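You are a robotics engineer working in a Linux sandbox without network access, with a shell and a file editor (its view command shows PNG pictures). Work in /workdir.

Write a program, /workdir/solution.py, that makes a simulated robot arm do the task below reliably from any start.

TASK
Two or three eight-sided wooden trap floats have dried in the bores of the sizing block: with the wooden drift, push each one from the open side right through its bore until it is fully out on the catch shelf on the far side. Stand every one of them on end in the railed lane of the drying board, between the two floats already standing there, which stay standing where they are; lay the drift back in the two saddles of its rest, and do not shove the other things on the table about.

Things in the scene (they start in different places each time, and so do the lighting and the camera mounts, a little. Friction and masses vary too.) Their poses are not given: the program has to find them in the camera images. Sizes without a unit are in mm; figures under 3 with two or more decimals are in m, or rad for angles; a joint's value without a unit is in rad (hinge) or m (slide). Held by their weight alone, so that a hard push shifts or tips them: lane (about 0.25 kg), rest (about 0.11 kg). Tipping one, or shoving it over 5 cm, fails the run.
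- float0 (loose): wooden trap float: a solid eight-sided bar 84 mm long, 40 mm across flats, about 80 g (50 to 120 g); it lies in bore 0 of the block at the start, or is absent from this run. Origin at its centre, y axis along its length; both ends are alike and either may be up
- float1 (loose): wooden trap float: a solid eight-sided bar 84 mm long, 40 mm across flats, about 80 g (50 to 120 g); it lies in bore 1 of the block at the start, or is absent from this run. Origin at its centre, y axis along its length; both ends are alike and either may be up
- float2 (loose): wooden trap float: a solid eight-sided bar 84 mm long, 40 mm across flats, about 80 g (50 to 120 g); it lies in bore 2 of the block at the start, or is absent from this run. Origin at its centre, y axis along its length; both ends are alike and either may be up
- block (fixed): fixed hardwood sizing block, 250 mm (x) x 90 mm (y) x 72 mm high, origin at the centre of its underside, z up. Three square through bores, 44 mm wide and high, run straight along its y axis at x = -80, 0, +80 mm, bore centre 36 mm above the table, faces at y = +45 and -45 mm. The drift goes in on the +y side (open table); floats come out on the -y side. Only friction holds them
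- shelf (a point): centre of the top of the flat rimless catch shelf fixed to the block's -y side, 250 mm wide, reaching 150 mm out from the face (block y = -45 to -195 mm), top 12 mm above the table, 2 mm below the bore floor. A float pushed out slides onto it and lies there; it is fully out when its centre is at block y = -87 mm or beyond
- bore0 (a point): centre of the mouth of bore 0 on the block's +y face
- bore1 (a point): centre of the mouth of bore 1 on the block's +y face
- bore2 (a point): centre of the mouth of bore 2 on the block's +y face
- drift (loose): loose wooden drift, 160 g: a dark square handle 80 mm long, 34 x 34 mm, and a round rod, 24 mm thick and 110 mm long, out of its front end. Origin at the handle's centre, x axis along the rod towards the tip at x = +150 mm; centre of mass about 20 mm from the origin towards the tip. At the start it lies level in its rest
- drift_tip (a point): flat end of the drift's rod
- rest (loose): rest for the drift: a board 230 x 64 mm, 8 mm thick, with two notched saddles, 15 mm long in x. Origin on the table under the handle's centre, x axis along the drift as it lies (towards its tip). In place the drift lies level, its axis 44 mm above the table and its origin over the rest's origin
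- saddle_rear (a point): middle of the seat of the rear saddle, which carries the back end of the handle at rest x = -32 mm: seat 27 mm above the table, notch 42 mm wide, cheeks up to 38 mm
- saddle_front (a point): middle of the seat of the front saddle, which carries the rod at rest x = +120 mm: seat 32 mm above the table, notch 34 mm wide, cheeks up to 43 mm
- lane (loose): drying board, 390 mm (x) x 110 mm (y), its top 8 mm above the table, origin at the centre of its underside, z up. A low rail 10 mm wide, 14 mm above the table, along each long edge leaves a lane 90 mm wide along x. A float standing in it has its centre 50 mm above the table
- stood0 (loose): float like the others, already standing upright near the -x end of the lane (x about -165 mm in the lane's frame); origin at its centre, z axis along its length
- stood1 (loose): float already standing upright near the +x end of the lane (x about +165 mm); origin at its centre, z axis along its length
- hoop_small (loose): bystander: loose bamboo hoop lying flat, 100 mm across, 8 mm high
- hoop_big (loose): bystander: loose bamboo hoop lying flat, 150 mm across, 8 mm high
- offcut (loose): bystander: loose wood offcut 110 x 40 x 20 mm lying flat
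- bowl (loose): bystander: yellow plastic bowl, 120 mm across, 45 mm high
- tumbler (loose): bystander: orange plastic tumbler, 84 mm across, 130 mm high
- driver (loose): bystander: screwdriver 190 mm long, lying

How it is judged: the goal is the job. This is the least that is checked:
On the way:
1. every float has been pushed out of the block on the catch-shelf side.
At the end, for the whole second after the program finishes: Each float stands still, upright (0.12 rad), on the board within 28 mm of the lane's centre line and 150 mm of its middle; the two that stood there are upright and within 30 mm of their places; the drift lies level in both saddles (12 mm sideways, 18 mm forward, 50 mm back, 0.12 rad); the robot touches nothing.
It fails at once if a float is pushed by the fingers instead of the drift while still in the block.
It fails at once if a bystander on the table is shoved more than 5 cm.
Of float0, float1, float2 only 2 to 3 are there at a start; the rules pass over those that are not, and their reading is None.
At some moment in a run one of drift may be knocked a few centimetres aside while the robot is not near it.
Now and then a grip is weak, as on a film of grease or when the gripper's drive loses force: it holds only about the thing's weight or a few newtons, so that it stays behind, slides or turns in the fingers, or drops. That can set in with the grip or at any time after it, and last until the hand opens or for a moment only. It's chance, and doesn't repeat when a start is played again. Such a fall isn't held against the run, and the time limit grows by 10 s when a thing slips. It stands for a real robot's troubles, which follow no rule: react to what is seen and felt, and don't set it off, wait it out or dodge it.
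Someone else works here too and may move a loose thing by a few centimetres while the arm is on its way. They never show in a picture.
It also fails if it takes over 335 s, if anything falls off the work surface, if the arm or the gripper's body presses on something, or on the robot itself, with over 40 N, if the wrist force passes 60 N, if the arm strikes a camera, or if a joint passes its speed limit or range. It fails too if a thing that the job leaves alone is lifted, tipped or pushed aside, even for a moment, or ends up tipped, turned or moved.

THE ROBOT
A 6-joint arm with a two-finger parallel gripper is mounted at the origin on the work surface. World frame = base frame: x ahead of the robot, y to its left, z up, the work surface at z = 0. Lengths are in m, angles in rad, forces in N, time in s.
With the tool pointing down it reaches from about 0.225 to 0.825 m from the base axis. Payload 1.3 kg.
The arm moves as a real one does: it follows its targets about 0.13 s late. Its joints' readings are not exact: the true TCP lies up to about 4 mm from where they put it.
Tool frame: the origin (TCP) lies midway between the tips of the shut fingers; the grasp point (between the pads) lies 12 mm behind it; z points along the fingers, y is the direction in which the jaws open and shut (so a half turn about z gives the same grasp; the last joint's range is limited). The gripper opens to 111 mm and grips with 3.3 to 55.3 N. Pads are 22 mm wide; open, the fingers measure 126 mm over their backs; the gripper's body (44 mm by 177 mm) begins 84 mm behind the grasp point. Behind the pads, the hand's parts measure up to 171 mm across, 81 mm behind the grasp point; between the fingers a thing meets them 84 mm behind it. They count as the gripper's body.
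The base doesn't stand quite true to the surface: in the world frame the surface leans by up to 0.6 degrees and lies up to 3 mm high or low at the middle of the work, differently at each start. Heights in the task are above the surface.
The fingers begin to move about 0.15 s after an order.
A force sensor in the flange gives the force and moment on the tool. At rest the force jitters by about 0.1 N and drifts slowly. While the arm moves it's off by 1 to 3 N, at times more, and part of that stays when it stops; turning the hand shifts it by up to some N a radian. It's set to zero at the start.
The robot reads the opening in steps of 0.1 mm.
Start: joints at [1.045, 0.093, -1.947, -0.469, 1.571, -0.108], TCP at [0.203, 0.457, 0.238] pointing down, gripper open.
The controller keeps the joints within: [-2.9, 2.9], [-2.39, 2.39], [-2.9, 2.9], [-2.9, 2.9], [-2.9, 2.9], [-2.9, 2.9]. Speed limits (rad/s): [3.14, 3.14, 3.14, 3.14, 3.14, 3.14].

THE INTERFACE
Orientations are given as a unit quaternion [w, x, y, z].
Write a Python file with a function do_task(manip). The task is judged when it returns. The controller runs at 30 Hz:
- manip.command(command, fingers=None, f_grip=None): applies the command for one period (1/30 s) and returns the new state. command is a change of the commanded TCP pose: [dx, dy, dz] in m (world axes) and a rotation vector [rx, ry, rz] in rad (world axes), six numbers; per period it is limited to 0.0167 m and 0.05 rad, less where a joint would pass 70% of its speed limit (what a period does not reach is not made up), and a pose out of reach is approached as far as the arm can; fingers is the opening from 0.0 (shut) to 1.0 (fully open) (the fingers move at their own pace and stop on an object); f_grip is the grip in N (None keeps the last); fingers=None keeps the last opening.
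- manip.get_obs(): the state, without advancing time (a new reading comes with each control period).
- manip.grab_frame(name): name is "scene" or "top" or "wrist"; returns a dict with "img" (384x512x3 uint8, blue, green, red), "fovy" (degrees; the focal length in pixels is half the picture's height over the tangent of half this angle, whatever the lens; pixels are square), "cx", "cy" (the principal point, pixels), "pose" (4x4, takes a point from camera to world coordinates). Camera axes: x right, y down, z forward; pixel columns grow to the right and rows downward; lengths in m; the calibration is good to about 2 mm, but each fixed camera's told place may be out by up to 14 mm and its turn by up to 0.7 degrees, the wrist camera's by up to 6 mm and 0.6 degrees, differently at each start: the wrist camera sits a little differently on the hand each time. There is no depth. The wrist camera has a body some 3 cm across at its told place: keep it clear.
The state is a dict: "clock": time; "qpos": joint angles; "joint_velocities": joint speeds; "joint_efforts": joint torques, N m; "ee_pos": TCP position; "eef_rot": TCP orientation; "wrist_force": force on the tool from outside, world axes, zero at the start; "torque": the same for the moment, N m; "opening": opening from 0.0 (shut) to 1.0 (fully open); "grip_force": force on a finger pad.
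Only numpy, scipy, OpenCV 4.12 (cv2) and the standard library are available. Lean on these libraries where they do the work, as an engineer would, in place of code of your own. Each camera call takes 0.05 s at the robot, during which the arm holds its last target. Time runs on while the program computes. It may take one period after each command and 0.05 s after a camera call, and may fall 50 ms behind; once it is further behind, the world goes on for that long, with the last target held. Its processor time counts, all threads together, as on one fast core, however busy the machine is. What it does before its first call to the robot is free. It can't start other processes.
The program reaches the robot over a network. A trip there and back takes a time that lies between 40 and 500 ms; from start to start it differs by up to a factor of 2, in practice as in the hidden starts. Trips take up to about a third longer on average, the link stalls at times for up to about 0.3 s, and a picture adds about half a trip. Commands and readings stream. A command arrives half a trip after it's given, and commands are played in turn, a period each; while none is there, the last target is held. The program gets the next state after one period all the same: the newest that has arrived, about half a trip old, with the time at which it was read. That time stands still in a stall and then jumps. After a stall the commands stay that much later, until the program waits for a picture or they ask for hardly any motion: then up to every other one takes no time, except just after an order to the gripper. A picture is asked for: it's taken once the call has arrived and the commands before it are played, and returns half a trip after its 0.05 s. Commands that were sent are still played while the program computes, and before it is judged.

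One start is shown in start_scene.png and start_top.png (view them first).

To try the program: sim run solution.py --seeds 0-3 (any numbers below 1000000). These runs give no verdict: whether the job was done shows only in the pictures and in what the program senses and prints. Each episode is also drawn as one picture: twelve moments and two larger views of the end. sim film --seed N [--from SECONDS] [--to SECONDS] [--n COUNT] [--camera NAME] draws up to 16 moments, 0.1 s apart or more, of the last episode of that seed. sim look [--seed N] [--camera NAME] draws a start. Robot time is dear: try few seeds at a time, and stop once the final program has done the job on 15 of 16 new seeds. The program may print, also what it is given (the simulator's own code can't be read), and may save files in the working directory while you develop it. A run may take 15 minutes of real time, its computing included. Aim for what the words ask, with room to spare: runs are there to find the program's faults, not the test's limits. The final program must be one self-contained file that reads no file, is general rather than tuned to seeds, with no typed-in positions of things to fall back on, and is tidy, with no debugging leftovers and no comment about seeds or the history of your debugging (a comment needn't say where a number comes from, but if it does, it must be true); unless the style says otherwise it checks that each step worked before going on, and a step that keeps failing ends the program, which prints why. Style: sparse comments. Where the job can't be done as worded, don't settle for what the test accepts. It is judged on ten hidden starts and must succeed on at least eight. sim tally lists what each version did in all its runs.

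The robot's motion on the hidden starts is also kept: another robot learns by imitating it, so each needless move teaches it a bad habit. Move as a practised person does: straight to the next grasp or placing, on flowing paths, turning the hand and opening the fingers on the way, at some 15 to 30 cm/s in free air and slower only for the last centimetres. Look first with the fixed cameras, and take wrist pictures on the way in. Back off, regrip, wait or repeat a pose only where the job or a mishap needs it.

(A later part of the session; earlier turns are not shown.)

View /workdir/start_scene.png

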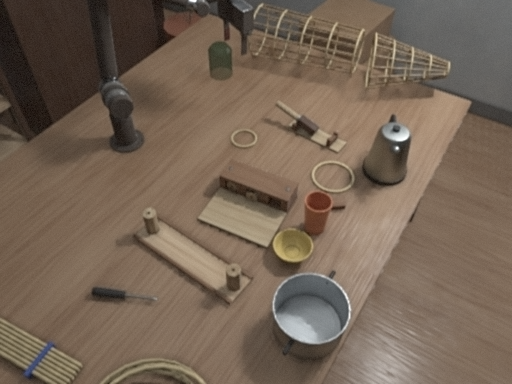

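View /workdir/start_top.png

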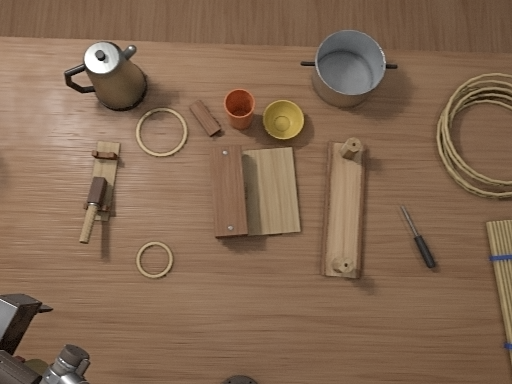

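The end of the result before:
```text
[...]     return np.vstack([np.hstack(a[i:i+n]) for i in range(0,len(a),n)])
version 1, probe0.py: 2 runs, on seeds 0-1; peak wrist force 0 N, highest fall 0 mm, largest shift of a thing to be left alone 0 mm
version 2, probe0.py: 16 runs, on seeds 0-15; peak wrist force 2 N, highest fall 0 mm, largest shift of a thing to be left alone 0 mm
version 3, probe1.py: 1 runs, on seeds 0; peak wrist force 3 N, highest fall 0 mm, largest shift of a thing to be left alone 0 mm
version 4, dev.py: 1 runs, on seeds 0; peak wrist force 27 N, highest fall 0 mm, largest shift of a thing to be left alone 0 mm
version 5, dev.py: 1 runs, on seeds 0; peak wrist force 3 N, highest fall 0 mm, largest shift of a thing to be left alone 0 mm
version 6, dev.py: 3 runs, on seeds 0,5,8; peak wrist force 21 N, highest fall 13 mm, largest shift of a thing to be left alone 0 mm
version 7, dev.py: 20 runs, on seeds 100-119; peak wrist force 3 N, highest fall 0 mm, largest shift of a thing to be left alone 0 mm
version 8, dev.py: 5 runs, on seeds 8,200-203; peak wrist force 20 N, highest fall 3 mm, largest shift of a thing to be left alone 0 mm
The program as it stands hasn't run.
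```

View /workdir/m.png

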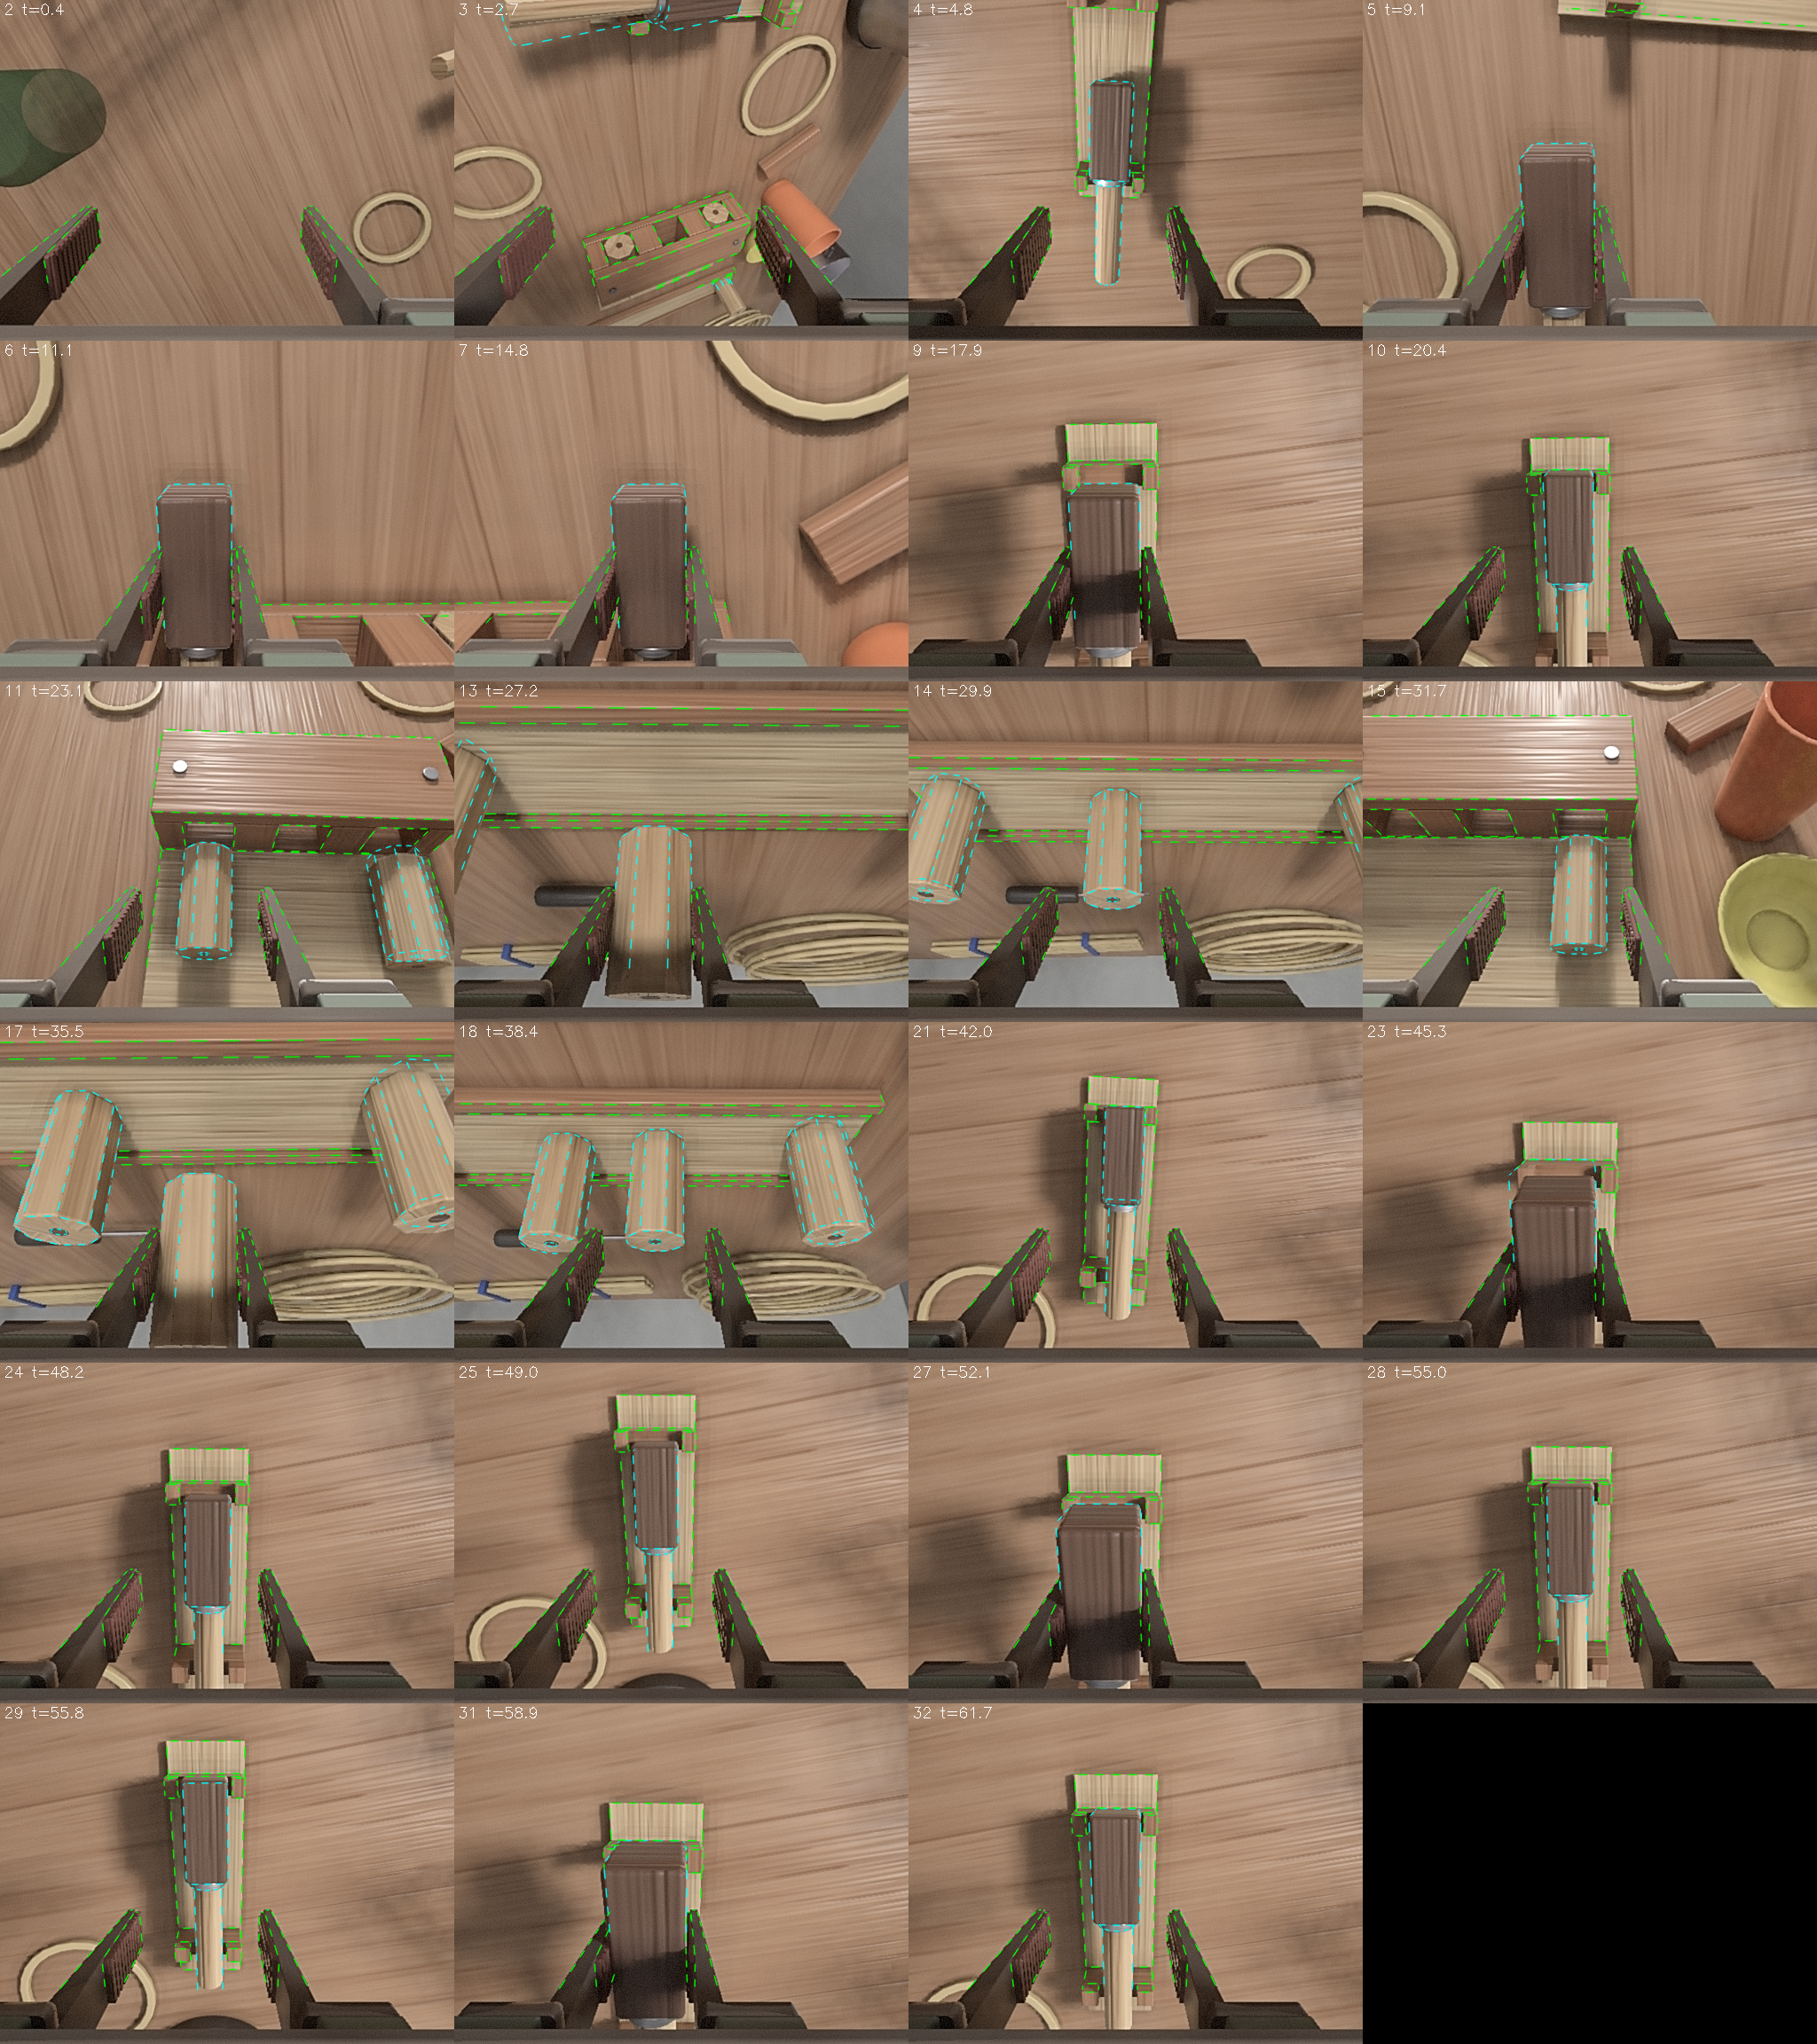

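```bash
cd /workdir && cat > z2.py <<'E'
from show import *
out=[]
for s,i in [(203,7),(203,9),(203,23),(203,27),(201,5),(200,5),(202,5),(8,5)]:
    log,fr,ev=loadrun(s)
    out.append(cv2.resize(fr[i][1]['img'][130:384,160:310],None,fx=3,fy=3,interpolation=cv2.INTER_CUBIC))
cv2.imwrite('m.png',grid(out,4))
E
python3 z2.py
```

View /workdir/m.png

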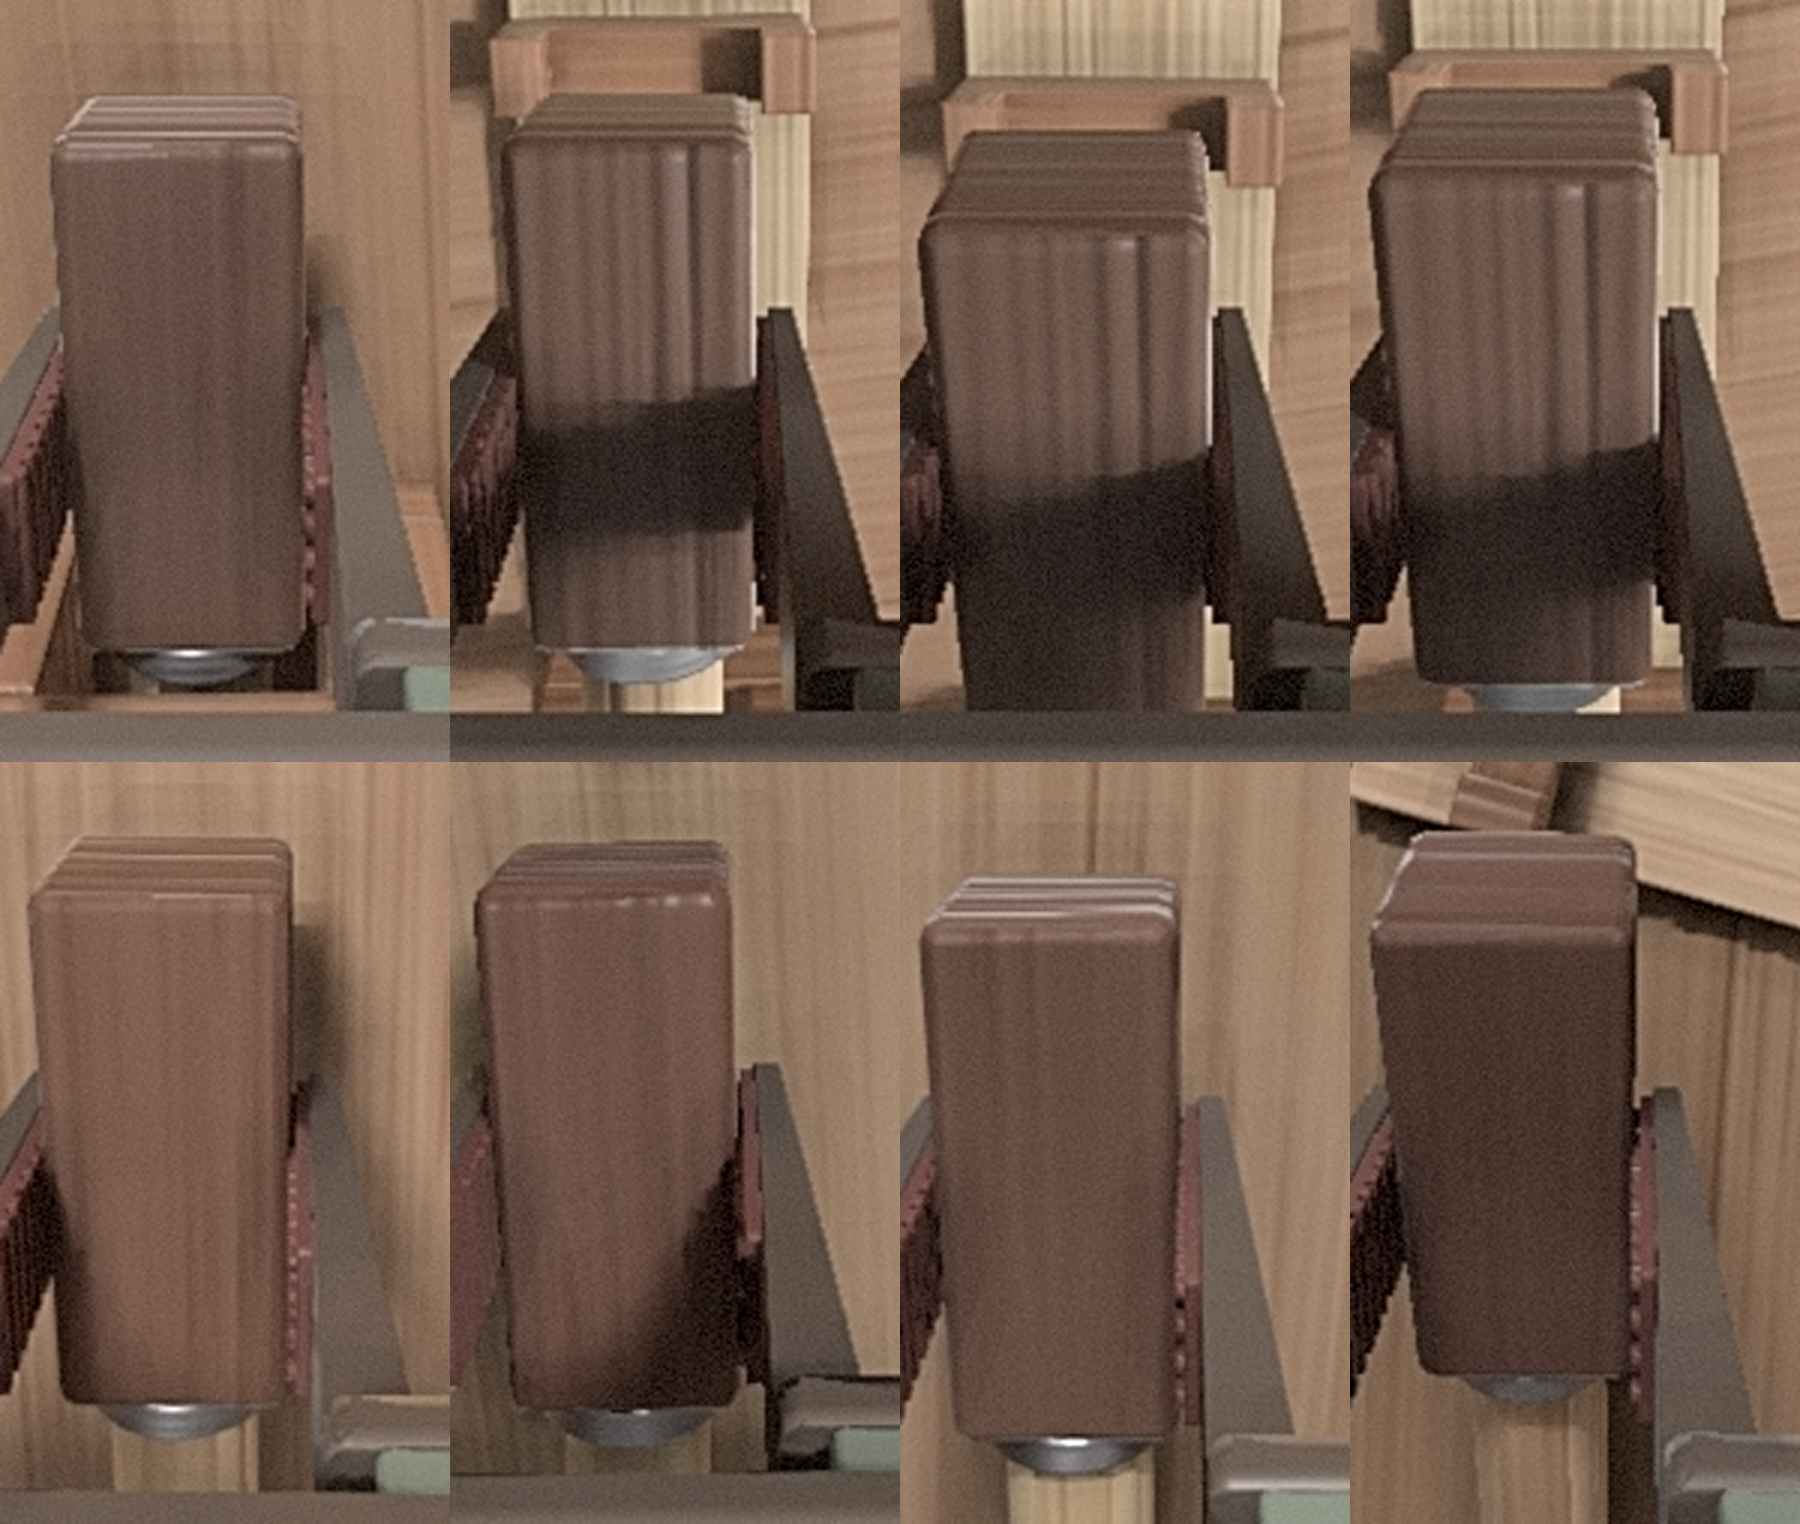

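```bash
cd /workdir && export OMP_NUM_THREADS=1 OPENBLAS_NUM_THREADS=1 && cat > t7.py <<'E'
from show import *
import sys
mode=sys.argv[1]
if 'c' in mode:
    # rear creases
    for k in range(4):
        R=turn(k*np.pi/2*X)
        for x,z,n in ([(-38.7,16.9,unit(np.array([-.0,0,1])))] if '1' in mode else [(-39.25,16.25,unit(np.array([-.0,0,1])))]):
            a,b=R@np.array([x,-15.5,z])*MM,R@np.array([x,15.5,z])*MM
            DRIFT._edge(a,b,R@n,R@n,False)
for s in (0,5,8,200,201,202,203):
    log,fr,ev=loadrun(s); seen=set()
    for t,n,idx,q,ok,st,pre in ev:
        if n=='drift' and pre[1].get(n)=='hand' and idx[-1] not in seen:
            seen.add(idx[-1])
            w=world(fr,pre); pics=[Picture(*fr[idx[-1]])]; T=w.local[n]; sv=w.save(); pads=at(z=-.012)
            def desc(T):
                return '(%4.0f %4.0f %4.0f)'%(*(inv(T)[[0,2],3]*1e3),np.degrees(np.arcsin(T[2,0])))
            q0=w.fit(n,pics); line='%s/%d prior%s keep %.2f%s |'%(s,idx[-1],desc(T),q0,desc(w.local[n])); res=[]
            for a in (-20,-10,0,10,20):
              for x in (-.01,0,.01):
                w.restore(sv); w.put(n,'hand',pads@at(pitch=a*DEG)@inv(pads)@T@at(x),in_fingers(5,4)); res.append((w.fit(n,pics),desc(w.local[n])))
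            res.sort(reverse=True); print(line,' '.join('%.2f%s'%r for r in res[:5]))
E
python3 t7.py n; echo; python3 t7.py c;  echo; python3 t7.py c1
```

```text
0/5 prior(   5   -9   -0) keep 0.59(   5   -8    0) | 0.67(   6   -8    2) 0.59(   5   -7    3) 0.59(   5   -5    1) 0.58(   5   -7    4) 0.58(   5   -8   -0)
0/6 prior(   5   -8    2) keep 0.59(   5   -8    1) | 0.63(   6   -8    2) 0.61(   6   -8    2) 0.60(   6   -7    4) 0.57(   6   -9   -2) 0.55(   5   -5    9)
0/7 prior(   5   -8    1) keep 0.56(   5   -8    1) | 0.61(   5   -8    1) 0.57(   5   -9    1) 0.56(   6   -8    4) 0.55(   5   -8    2) 0.48(   5   -4   12)
0/9 prior(   5   -9    1) keep 0.65(   7   -8    1) | 0.59(   6   -2    3) 0.59(   7   -6   -8) 0.59(   6   -4   -3) 0.58(   6   -5   -4) 0.57(   7   -7    4)
5/5 prior(   5   -9    0) keep 0.57(   5   -8   -0) | 0.62(   4   -2   -0) 0.59(  -1   -6  -10) 0.59(  -1   -6  -10) 0.58(   5   -7    3) 0.58(   3   -5   -8)
5/6 prior(   5   -8   -0) keep 0.50(   5   -8    0) | 0.64(   4   -2   -2) 0.64(   4   -2   -3) 0.63(  -1   -5   -9) 0.60(   3   -1    0) 0.60(   5   -5   -9)
5/7 prior(   4   -1   -2) keep 0.61(   4   -2   -2) | 0.63(   4   -2   -3) 0.62(   4   -2   -3) 0.60(  -1   -5   -9) 0.60(   3    0    3) 0.60(   3   -4   -8)
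5/9 prior(   4   -2   -2) keep 0.64(   4   -1   -2) | 0.69(   4   -6    2) 0.68(   4   -6    2) 0.66(   4   -7    0) 0.65(   3   -0   -1) 0.64(   6  -11   -8)
5/21 prior(   5   -9    0) keep 0.64(   4   -8   -0) | 0.68(   3   -6    2) 0.67(   4   -6    2) 0.59(   4  -10   -8) 0.59(   4   -8   -2) 0.59(   4  -10   -6)
8/5 prior(   5   -9    0) keep 0.47(   6   -8    0) | 0.60(   7    1   13) 0.58(   7    0   13) 0.57(   8   -0   13) 0.57(   8   -0   14) 0.55(   8   -1   14)
8/7 prior(   5   -9   -0) keep 0.70(   5   -8   -0) | 0.74(   5   -8   -1) 0.74(   5   -8   -1) 0.74(   5   -8   -1) 0.71(   5   -8   -2) 0.67(   5   -7    1)
8/8 prior(   5   -8   -0) keep 0.64(   3   -8   -0) | 0.64(   3   -9   -1) 0.63(   3   -8   -1) 0.61(   2   -9   -4) 0.60(   3   -8    1) 0.59(   2  -10   -4)
8/9 prior(   3   -8   -0) keep 0.65(   3   -8   -1) | 0.64(   3   -9   -1) 0.62(   5   -9   -2) 0.60(   2  -10   -4) 0.60(   2   -9   -3) 0.58(   5   -6    5)
8/11 prior(   3   -8   -1) keep 0.65(   4   -8   -1) | 0.66(   4   -5   -3) 0.65(   4   -5   -3) 0.63(   4   -6   -6) 0.63(   3   -3   -0) 0.62(   4   -7    3)
200/5 prior(   5   -9   -0) keep 0.63(   5   -7   -0) | 0.59(   5   -8   -1) 0.58(   5   -7    2) 0.58(   4   -3   -2) 0.57(   4   -4   -3) 0.56(   4   -4   -4)
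200/6 prior(   5   -7   -0) keep 0.64(   5   -7   -0) | 0.66(   4   -2   -2) 0.65(   4   -2   -2) 0.61(   4   -2   -3) 0.59(   4   -4    4) 0.58(   4   -4    7)
200/7 prior(   4   -1   -2) keep 0.63(   4   -1   -2) | 0.63(   4   -1   -2) 0.60(   4   -6    0) 0.60(   4   -1   -3) 0.57(   5  -11  -10) 0.56(   5  -11  -10)
200/8 prior(   4   -1   -2) keep 0.65(   4   -1   -2) | 0.67(   4   -5   -0) 0.65(   4   -1   -2) 0.64(   4   -5    2) 0.63(   4   -5    0) 0.63(   4   -5    2)
200/10 prior(   4   -1   -2) keep 0.69(   4   -1   -2) | 0.71(   4   -5   -0) 0.68(   4   -4    0) 0.68(   4   -5    0) 0.68(   4   -3    3) 0.67(   4   -6   -1)
201/5 prior(   5   -9   -0) keep 0.60(   7   -9    0) | 0.67(   7   -8    4) 0.66(   7   -8    4) 0.66(   7   -8    3) 0.66(   7   -9    2) 0.65(   7   -9    2)
201/6 prior(   7   -9    0) keep 0.56(   7   -9    1) | 0.64(   7   -8    4) 0.63(   7   -8    4) 0.62(   7   -8    3) 0.62(   7   -8    3) 0.57(   7  -10    0)
201/7 prior(   7   -9    1) keep 0.62(   7  -10    1) | 0.65(   7   -9    2) 0.65(   7   -9    4) 0.65(   7   -8    2) 0.64(   7   -8    4) 0.63(   7   -9    2)
201/9 prior(   7  -10    1) keep 0.66(   8  -10    1) | 0.68(   8  -11    0) 0.68(   8  -11    0) 0.63(   6  -13   20) 0.62(   7   -5   -4) 0.61(   8   -8    6)
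202/5 prior(   5   -9    0) keep 0.67(   5   -9   -0) | 0.68(   5   -9   -0) 0.68(   5   -8    0) 0.63(   5   -8    2) 0.60(   5   -8    3) 0.58(  -2  -14  -16)
202/6 prior(   5   -9   -0) keep 0.66(   5   -8   -0) | 0.67(   5   -9   -0) 0.62(   5   -9   -0) 0.61(  -1   -8    0) 0.60(   5   -8    2) 0.59(   5   -9    2)
202/7 prior(   5   -8   -0) keep 0.65(   5   -8    0) | 0.66(   5   -8    1) 0.66(   5   -8    1) 0.66(   5   -8    0) 0.60(   5   -7    3) 0.58(   5   -8    3)
202/9 prior(   5   -8    0) keep 0.59(   5   -7   -0) | 0.62(   5   -6   -0) 0.57(   5   -4   -4) 0.56(   5   -3   -4) 0.56(   5   -4   -6) 0.51(   5   -7    3)
202/26 prior(   5   -2    0) keep 0.67(   5    1    0) | 0.68(   5    0    3) 0.65(   6   -1    7) 0.63(   6   -1    7) 0.61(   6    1   -1) 0.61(   8   -1  -12)
203/5 prior(   5   -9   -0) keep 0.63(   4   -8    0) | 0.65(   4   -8    1) 0.63(  -2  -10   -5) 0.62(   4   -8    0) 0.61(  -3   -7    1) 0.60(  -3  -16  -16)
203/6 prior(   4   -8    0) keep 0.57(   4   -8    0) | 0.60(   4   -7    3) 0.60(   4   -9   -1) 0.60(  -1  -11   -8) 0.59(   4   -9   -4) 0.59(   4   -7    3)
203/7 prior(   4   -8    0) keep 0.61(   4   -8    0) | 0.63(   4   -7    1) 0.60(   4   -7    3) 0.60(  -1   -9   -1) 0.59(  -3   -8   -0) 0.58(  -1  -11   -8)
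203/9 prior(   4   -8    0) keep 0.55(   4   -7    0) | 0.63(  -2   -5  -13) 0.63(   4   -3   -8) 0.62(   4   -6    0) 0.61(   3   -6  -19) 0.60(   6   -9    8)
203/23 prior(   5   -9   -0) keep 0.31(   8  -12    0) | 0.62(   6  -21   11) 0.58(   5  -24    7) 0.55(   8  -15   22) 0.52(  14   -9   25) 0.50(   9  -20   -5)
203/27 prior(   5   -9   -0) keep 0.39(   7  -13    0) | 0.59(  11  -19   10) 0.56(  10  -21    6) 0.55(   8  -14    8) 0.53(   8  -16    3) 0.52(   6  -23   -9)
203/31 prior(   5   -9    0) keep 0.45(   9  -15    1) | 0.60(  11  -17    5) 0.59(  11  -17    5) 0.59(  11  -16    8) 0.58(  10  -17    4) 0.54(  11  -13   12)

0/5 prior(   5   -9   -0) keep 0.61(   6   -8    0) | 0.64(   5   -7    4) 0.64(   5   -7    3) 0.64(   5   -7    4) 0.63(   5   -8    3) 0.63(   5   -7    3)
0/6 prior(   5   -8    2) keep 0.62(   5   -8    3) | 0.66(   6   -8    3) 0.66(   5   -8    3) 0.65(   6   -8    3) 0.63(   6   -8    4) 0.63(   5   -8    3)
0/7 prior(   5   -8    1) keep 0.60(   6   -9    1) | 0.64(   5   -8    3) 0.63(   5   -9    2) 0.62(   6   -8    4) 0.59(   5   -8    3) 0.58(   7   -6    6)
0/9 prior(   5   -9    1) keep 0.59(   7   -7    4) | 0.61(   7   -7    4) 0.59(   7   -7    5) 0.59(   7   -7    5) 0.59(   7   -7    4) 0.57(   7   -7    5)
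5/5 prior(   5   -9    0) keep 0.54(   5   -8    1) | 0.63(   5   -5   -8) 0.61(   4   -2   -1) 0.59(   4   -8   -1) 0.59(   4   -2   -1) 0.57(   5   -8   -1)
5/6 prior(   5   -8   -0) keep 0.45(   4   -8    0) | 0.64(   5   -4   -8) 0.64(   4   -1   -1) 0.63(   4   -2   -1) 0.63(   4   -1   -1) 0.62(   4   -1   -1)
5/7 prior(   4   -1   -2) keep 0.61(   4   -1   -1) | 0.62(   5   -4   -8) 0.62(   4   -1   -1) 0.61(   4   -1   -1) 0.60(   4   -1   -1) 0.60(   4   -1   -0)
5/9 prior(   4   -2   -2) keep 0.66(   4   -1   -1) | 0.66(   4   -7   -0) 0.64(   4   -7    0) 0.64(   4   -7   -0) 0.63(   5   -7    0) 0.62(   3   -0    0)
5/21 prior(   5   -9    0) keep 0.61(   4   -8   -0) | 0.63(   4   -7   -0) 0.62(   4  -11   -9) 0.62(   4   -7    0) 0.62(   4   -5    3) 0.61(   4   -7   -0)
8/5 prior(   5   -9    0) keep 0.52(   5   -7    1) | 0.59(   7    0   13) 0.57(   8   -0   14) 0.57(   8   -0   14) 0.57(   7    0   13) 0.57(   8   -0   14)
8/7 prior(   5   -9   -0) keep 0.68(   3   -8    0) | 0.70(   4   -5    4) 0.67(   5   -5    4) 0.64(   5   -9   -4) 0.63(   5   -8   -4) 0.63(   5   -8   -4)
8/8 prior(   5   -8   -0) keep 0.62(   3   -8    0) | 0.62(   3   -8    1) 0.58(   5   -6    4) 0.57(   3   -8    1) 0.56(   4  -13  -11) 0.55(   5   -9   -4)
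8/9 prior(   3   -8   -0) keep 0.60(   3   -9    0) | 0.62(   3   -8    1) 0.61(   3   -8    1) 0.61(   3   -9    1) 0.60(   5   -6    4) 0.59(   2  -11   -6)
8/11 prior(   3   -8   -1) keep 0.63(   5   -8   -1) | 0.66(   4   -6   -5) 0.66(   4   -6   -5) 0.65(   4   -6   -5) 0.64(   4   -6   -5) 0.63(   4   -6   -4)
200/5 prior(   5   -9   -0) keep 0.57(   5   -8    1) | 0.61(   5   -8    1) 0.60(   5   -7    2) 0.60(   5   -8    1) 0.60(   5   -7    1) 0.58(   5   -7    2)
200/6 prior(   5   -7   -0) keep 0.59(   5   -7    0) | 0.62(   4   -5    2) 0.62(   4   -5    2) 0.62(   4   -6    2) 0.62(   4   -5    2) 0.60(   5   -5    2)
200/7 prior(   4   -1   -2) keep 0.57(   4   -1   -4) | 0.59(   4   -5    2) 0.59(   4   -5    2) 0.55(   4   -5    4) 0.54(   3   -0    2) 0.54(   4   -3    4)
200/8 prior(   4   -1   -2) keep 0.60(   4   -1   -2) | 0.65(   4   -5    1) 0.64(   4   -5    2) 0.64(   4   -5    1) 0.60(   4   -5    4) 0.59(   4   -5    4)
200/10 prior(   4   -1   -2) keep 0.69(   4   -1   -2) | 0.69(   4   -5   -0) 0.69(   4   -5    0) 0.68(   4   -5   -0) 0.68(   4   -6   -0) 0.66(   4   -5   -0)
201/5 prior(   5   -9   -0) keep 0.63(   7   -9    1) | 0.63(   7   -9    1) 0.63(   7   -9    1) 0.62(   7   -9    1) 0.62(   7   -9    1) 0.62(   7  -10    1)
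201/6 prior(   7   -9    0) keep 0.60(   7   -9    1) | 0.65(   5  -10   -4) 0.60(   7   -9    1) 0.60(   5  -12   -4) 0.60(   7   -9    1) 0.59(   7   -9    1)
201/7 prior(   7   -9    1) keep 0.64(   7  -10    1) | 0.64(   7  -10    1) 0.64(   7  -10    1) 0.64(   7  -10    1) 0.64(   7  -10    1) 0.64(   7  -10    1)
201/9 prior(   7  -10    1) keep 0.62(   8  -10    1) | 0.68(   8  -10   -0) 0.68(   8  -10   -0) 0.67(   8  -11   -0) 0.66(   7  -10   -0) 0.63(   8  -10    2)
202/5 prior(   5   -9    0) keep 0.65(   4   -9    0) | 0.68(   5  -10   -4) 0.68(   5  -10   -4) 0.67(   6   -8    2) 0.65(   5   -8    2) 0.65(   5   -8    2)
202/6 prior(   5   -9   -0) keep 0.64(   4   -9    0) | 0.70(   5  -10   -4) 0.69(   5  -10   -4) 0.67(   5  -10   -4) 0.64(   4   -9    0) 0.63(   5   -8    2)
202/7 prior(   5   -8   -0) keep 0.63(   4   -9    0) | 0.68(   5  -10   -4) 0.66(   5   -7    2) 0.66(   5   -8    2) 0.65(   5   -7    2) 0.64(   5   -8    2)
202/9 prior(   5   -8    0) keep 0.54(   5   -7   -0) | 0.55(   5   -3   -3) 0.55(   5   -3   -3) 0.53(   5   -3   -3) 0.51(   4   -2    2) 0.49(  14   -4    3)
202/26 prior(   5   -2    0) keep 0.67(   5    1    1) | 0.69(   5    1    1) 0.56(   6    2   -3) 0.56(   6    1   -3) 0.56(   6   -1   -3) 0.55(   8   -1  -12)
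203/5 prior(   5   -9   -0) keep 0.56(   4   -8    1) | 0.64(   4   -9   -3) 0.62(   4   -9   -2) 0.61(   4   -8    2) 0.61(   4   -7    2) 0.60(   4   -7    3)
203/6 prior(   4   -8    0) keep 0.56(   4   -8    1) | 0.63(   4   -7    2) 0.62(   4   -7    3) 0.62(   4   -7    3) 0.62(   4   -7    3) 0.62(   4   -9   -3)
203/7 prior(   4   -8    0) keep 0.58(   4   -8    1) | 0.63(   4   -7    2) 0.63(   4   -7    2) 0.63(   4   -7    2) 0.63(   4   -8   -3) 0.63(   4   -7    3)
203/9 prior(   4   -8    0) keep 0.54(   4   -7   -0) | 0.66(   4   -2   -5) 0.64(  -0   -4  -11) 0.63(  -0   -4  -11) 0.61(   4   -7   -2) 0.60(   4   -7   -2)
203/23 prior(   5   -9   -0) keep 0.43(   8  -10    0) | 0.57(   3  -19    5) 0.57(   2  -18    5) 0.56(   4  -24    5) 0.54(  -2  -25  -15) 0.54(  14  -13   19)
203/27 prior(   5   -9   -0) keep 0.43(  11   -6   -0) | 0.57(   8  -15    5) 0.57(   9  -22    4) 0.57(   8  -15    5) 0.55(   7  -15    5) 0.55(   9  -15    6)
203/31 prior(   5   -9    0) keep 0.43(   9  -14   -0) | 0.63(  11  -16    7) 0.62(  11  -16    7) 0.62(  11  -16    7) 0.62(  11  -16    7) 0.62(  11  -15    7)

0/5 prior(   5   -9   -0) keep 0.60(   6   -8   -0) | 0.66(   5   -7    2) 0.66(   5   -7    2) 0.64(   5   -8    2) 0.61(   6   -6    4) 0.61(   6   -6    4)
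0/6 prior(   5   -8    2) keep 0.64(   5   -8    1) | 0.65(   6   -8    2) 0.64(   6   -8    2) 0.64(   6   -8    2) 0.63(   5   -8    2) 0.63(   6   -8    2)
0/7 prior(   5   -8    1) keep 0.59(   5   -8    2) | 0.64(   5   -9    1) 0.64(   6   -8    2) 0.64(   6   -8    2) 0.63(   5   -8    2) 0.62(   5   -9    1)
0/9 prior(   5   -9    1) keep 0.63(   7   -8    3) | 0.63(   7   -8    3) 0.63(   7   -8    3) 0.63(   7   -7    4) 0.62(   7   -7    3) 0.62(   7   -7    3)
5/5 prior(   5   -9    0) keep 0.55(   5   -8    0) | 0.60(   4   -3   -2) 0.60(   4   -3   -3) 0.59(   5   -2   -2) 0.59(   4   -3   -2) 0.58(   4   -3   -2)
5/6 prior(   5   -8   -0) keep 0.49(   5   -8    0) | 0.63(   4   -2   -2) 0.62(   4   -2   -2) 0.62(   4   -2   -2) 0.61(   3   -1    1) 0.59(   4   -2   -2)
5/7 prior(   4   -1   -2) keep 0.60(   4   -2   -2) | 0.62(   5   -5   -9) 0.62(   4   -2   -2) 0.61(   4   -2   -2) 0.60(   4   -2   -2) 0.60(   4   -2   -2)
5/9 prior(   4   -2   -2) keep 0.59(   4   -1   -2) | 0.68(   4   -0   -1) 0.67(   3   -0   -1) 0.66(   4   -0   -1) 0.65(   4   -0   -1) 0.64(   4   -1   -0)
5/21 prior(   5   -9    0) keep 0.57(   4   -8   -1) | 0.62(  12   -6    2) 0.60(   4   -8   -1) 0.60(   4   -8   -2) 0.58(   2  -13  -16) 0.57(   5  -12  -10)
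8/5 prior(   5   -9    0) keep 0.57(   5   -7    0) | 0.60(   8   -1   13) 0.58(   8   -0   13) 0.57(   8   -0   13) 0.57(   8   -1   13) 0.56(   7    1   12)
8/7 prior(   5   -9   -0) keep 0.62(   3   -8   -1) | 0.69(   5   -6    3) 0.67(   4   -6    2) 0.67(   3   -8   -0) 0.67(   5   -7    2) 0.64(   5   -6    2)
8/8 prior(   5   -8   -0) keep 0.64(   3   -8   -0) | 0.64(   3   -9   -1) 0.63(   3   -9   -1) 0.60(   3   -7   -0) 0.60(   2   -9   -3) 0.56(   5   -6    3)
8/9 prior(   3   -8   -0) keep 0.64(   3   -9   -1) | 0.64(   3   -9   -0) 0.63(   3   -8   -0) 0.62(   3   -8   -0) 0.59(   5   -8    2) 0.59(   5   -8    2)
8/11 prior(   3   -8   -1) keep 0.57(   5   -8   -2) | 0.65(   4   -6   -6) 0.64(   4   -6   -6) 0.64(   4   -6   -6) 0.64(   4   -6   -5) 0.63(   4   -6   -6)
200/5 prior(   5   -9   -0) keep 0.63(   5   -7    0) | 0.62(   5   -7    0) 0.62(   4   -7   -0) 0.62(   5   -7    0) 0.61(   5   -7    0) 0.60(   5   -7    1)
200/6 prior(   5   -7   -0) keep 0.62(   4   -7    0) | 0.62(   4   -6    0) 0.62(   4   -5    3) 0.61(   4   -6    0) 0.61(   4   -6    0) 0.61(   4   -6    1)
200/7 prior(   4   -1   -2) keep 0.53(   4   -1   -1) | 0.61(   4   -5    1) 0.59(   4   -6    0) 0.59(   4   -5    2) 0.58(   4   -4    3) 0.56(   5   -5    3)
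200/8 prior(   4   -1   -2) keep 0.58(   4   -1   -2) | 0.65(   4   -5    0) 0.65(   4   -5    3) 0.64(   4   -5    3) 0.64(   4   -5    0) 0.63(   4   -4    3)
200/10 prior(   4   -1   -2) keep 0.65(   4   -1   -3) | 0.65(   4   -5   -1) 0.64(   4   -5   -1) 0.64(   4   -5   -1) 0.64(   4   -6   -4) 0.64(   4   -6   -1)
201/5 prior(   5   -9   -0) keep 0.59(   7   -9   -0) | 0.62(   5  -13   -5) 0.61(   7  -10   -0) 0.60(   8  -10   -0) 0.60(   7  -10   -0) 0.60(   7   -8    4)
201/6 prior(   7   -9    0) keep 0.61(   7  -10   -0) | 0.61(   7  -10   -0) 0.60(   7  -10   -0) 0.60(   5  -11   -5) 0.59(   7  -10   -0) 0.59(   7  -10   -0)
201/7 prior(   7   -9    1) keep 0.58(   7  -10   -0) | 0.62(   5  -12   -5) 0.62(   8  -11   -1) 0.62(   5  -13   -5) 0.61(   7  -11   -0) 0.61(   7   -8    4)
201/9 prior(   7  -10    1) keep 0.65(   8  -10    0) | 0.65(   8  -11   -1) 0.64(   8  -11   -1) 0.62(   7   -5   -1) 0.62(   7   -5   -1) 0.61(   7   -5   -1)
202/5 prior(   5   -9    0) keep 0.68(   5   -9    0) | 0.69(   5   -8    1) 0.69(   5   -8    0) 0.69(   5   -9    0) 0.69(   5   -8    0) 0.68(   5   -8    1)
202/6 prior(   5   -9   -0) keep 0.66(   5   -9    0) | 0.67(   5   -9    0) 0.67(   5   -9    1) 0.67(   5   -9    1) 0.66(   5   -9    1) 0.66(   4   -9   -1)
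202/7 prior(   5   -8   -0) keep 0.66(   5   -8    0) | 0.68(   5   -8    0) 0.67(   5   -8    0) 0.67(   5   -8    1) 0.67(   5   -8    1) 0.66(   5   -8    1)
202/9 prior(   5   -8    0) keep 0.58(   5   -7    0) | 0.56(   5   -4   -4) 0.56(   5   -3   -4) 0.56(   5   -3   -4) 0.54(   5   -4   -4) 0.50(   4   -2    1)
202/26 prior(   5   -2    0) keep 0.66(   6    1    0) | 0.66(   6    1    0) 0.57(   6    1   -4) 0.54(   8   -1  -11) 0.53(   8   -1  -11) 0.53(   8   -1  -11)
203/5 prior(   5   -9   -0) keep 0.64(   4   -8    0) | 0.65(   4   -8    1) 0.65(   4   -8    1) 0.65(   4   -8    1) 0.65(   4   -7    1) 0.64(   4   -8    1)
203/6 prior(   4   -8    0) keep 0.62(   4   -8    1) | 0.63(   4   -7    1) 0.63(   4  -10   -4) 0.63(   4   -7    1) 0.63(   4   -8    1) 0.59(   4   -9   -4)
203/7 prior(   4   -8    0) keep 0.63(   4   -8    1) | 0.65(   4   -7    1) 0.65(   4   -7    1) 0.65(   4   -7    1) 0.64(   4   -7    1) 0.63(   4   -8    2)
203/9 prior(   4   -8    0) keep 0.49(   4   -7   -0) | 0.69(   4   -2   -6) 0.62(   0   -4  -12) 0.60(   4   -0   -3) 0.60(   4   -1   -3) 0.56(   4   -7   -1)
203/23 prior(   5   -9   -0) keep 0.45(   8  -13   -0) | 0.57(   2  -20    4) 0.56(  11  -28   -1) 0.56(  15  -17   17) 0.54(  13  -13   18) 0.52(  12  -12   18)
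203/27 prior(   5   -9   -0) keep 0.30(   6  -16    1) | 0.59(   9  -23    3) 0.57(   8  -16    3) 0.57(   8  -16    4) 0.55(   8  -16    4) 0.55(   8  -16    3)
203/31 prior(   5   -9    0) keep 0.40(   9  -14    0) | 0.63(  11  -16    6) 0.63(  11  -17    6) 0.62(  11  -16    6) 0.62(  11  -16    6) 0.61(  11  -16    6)
```

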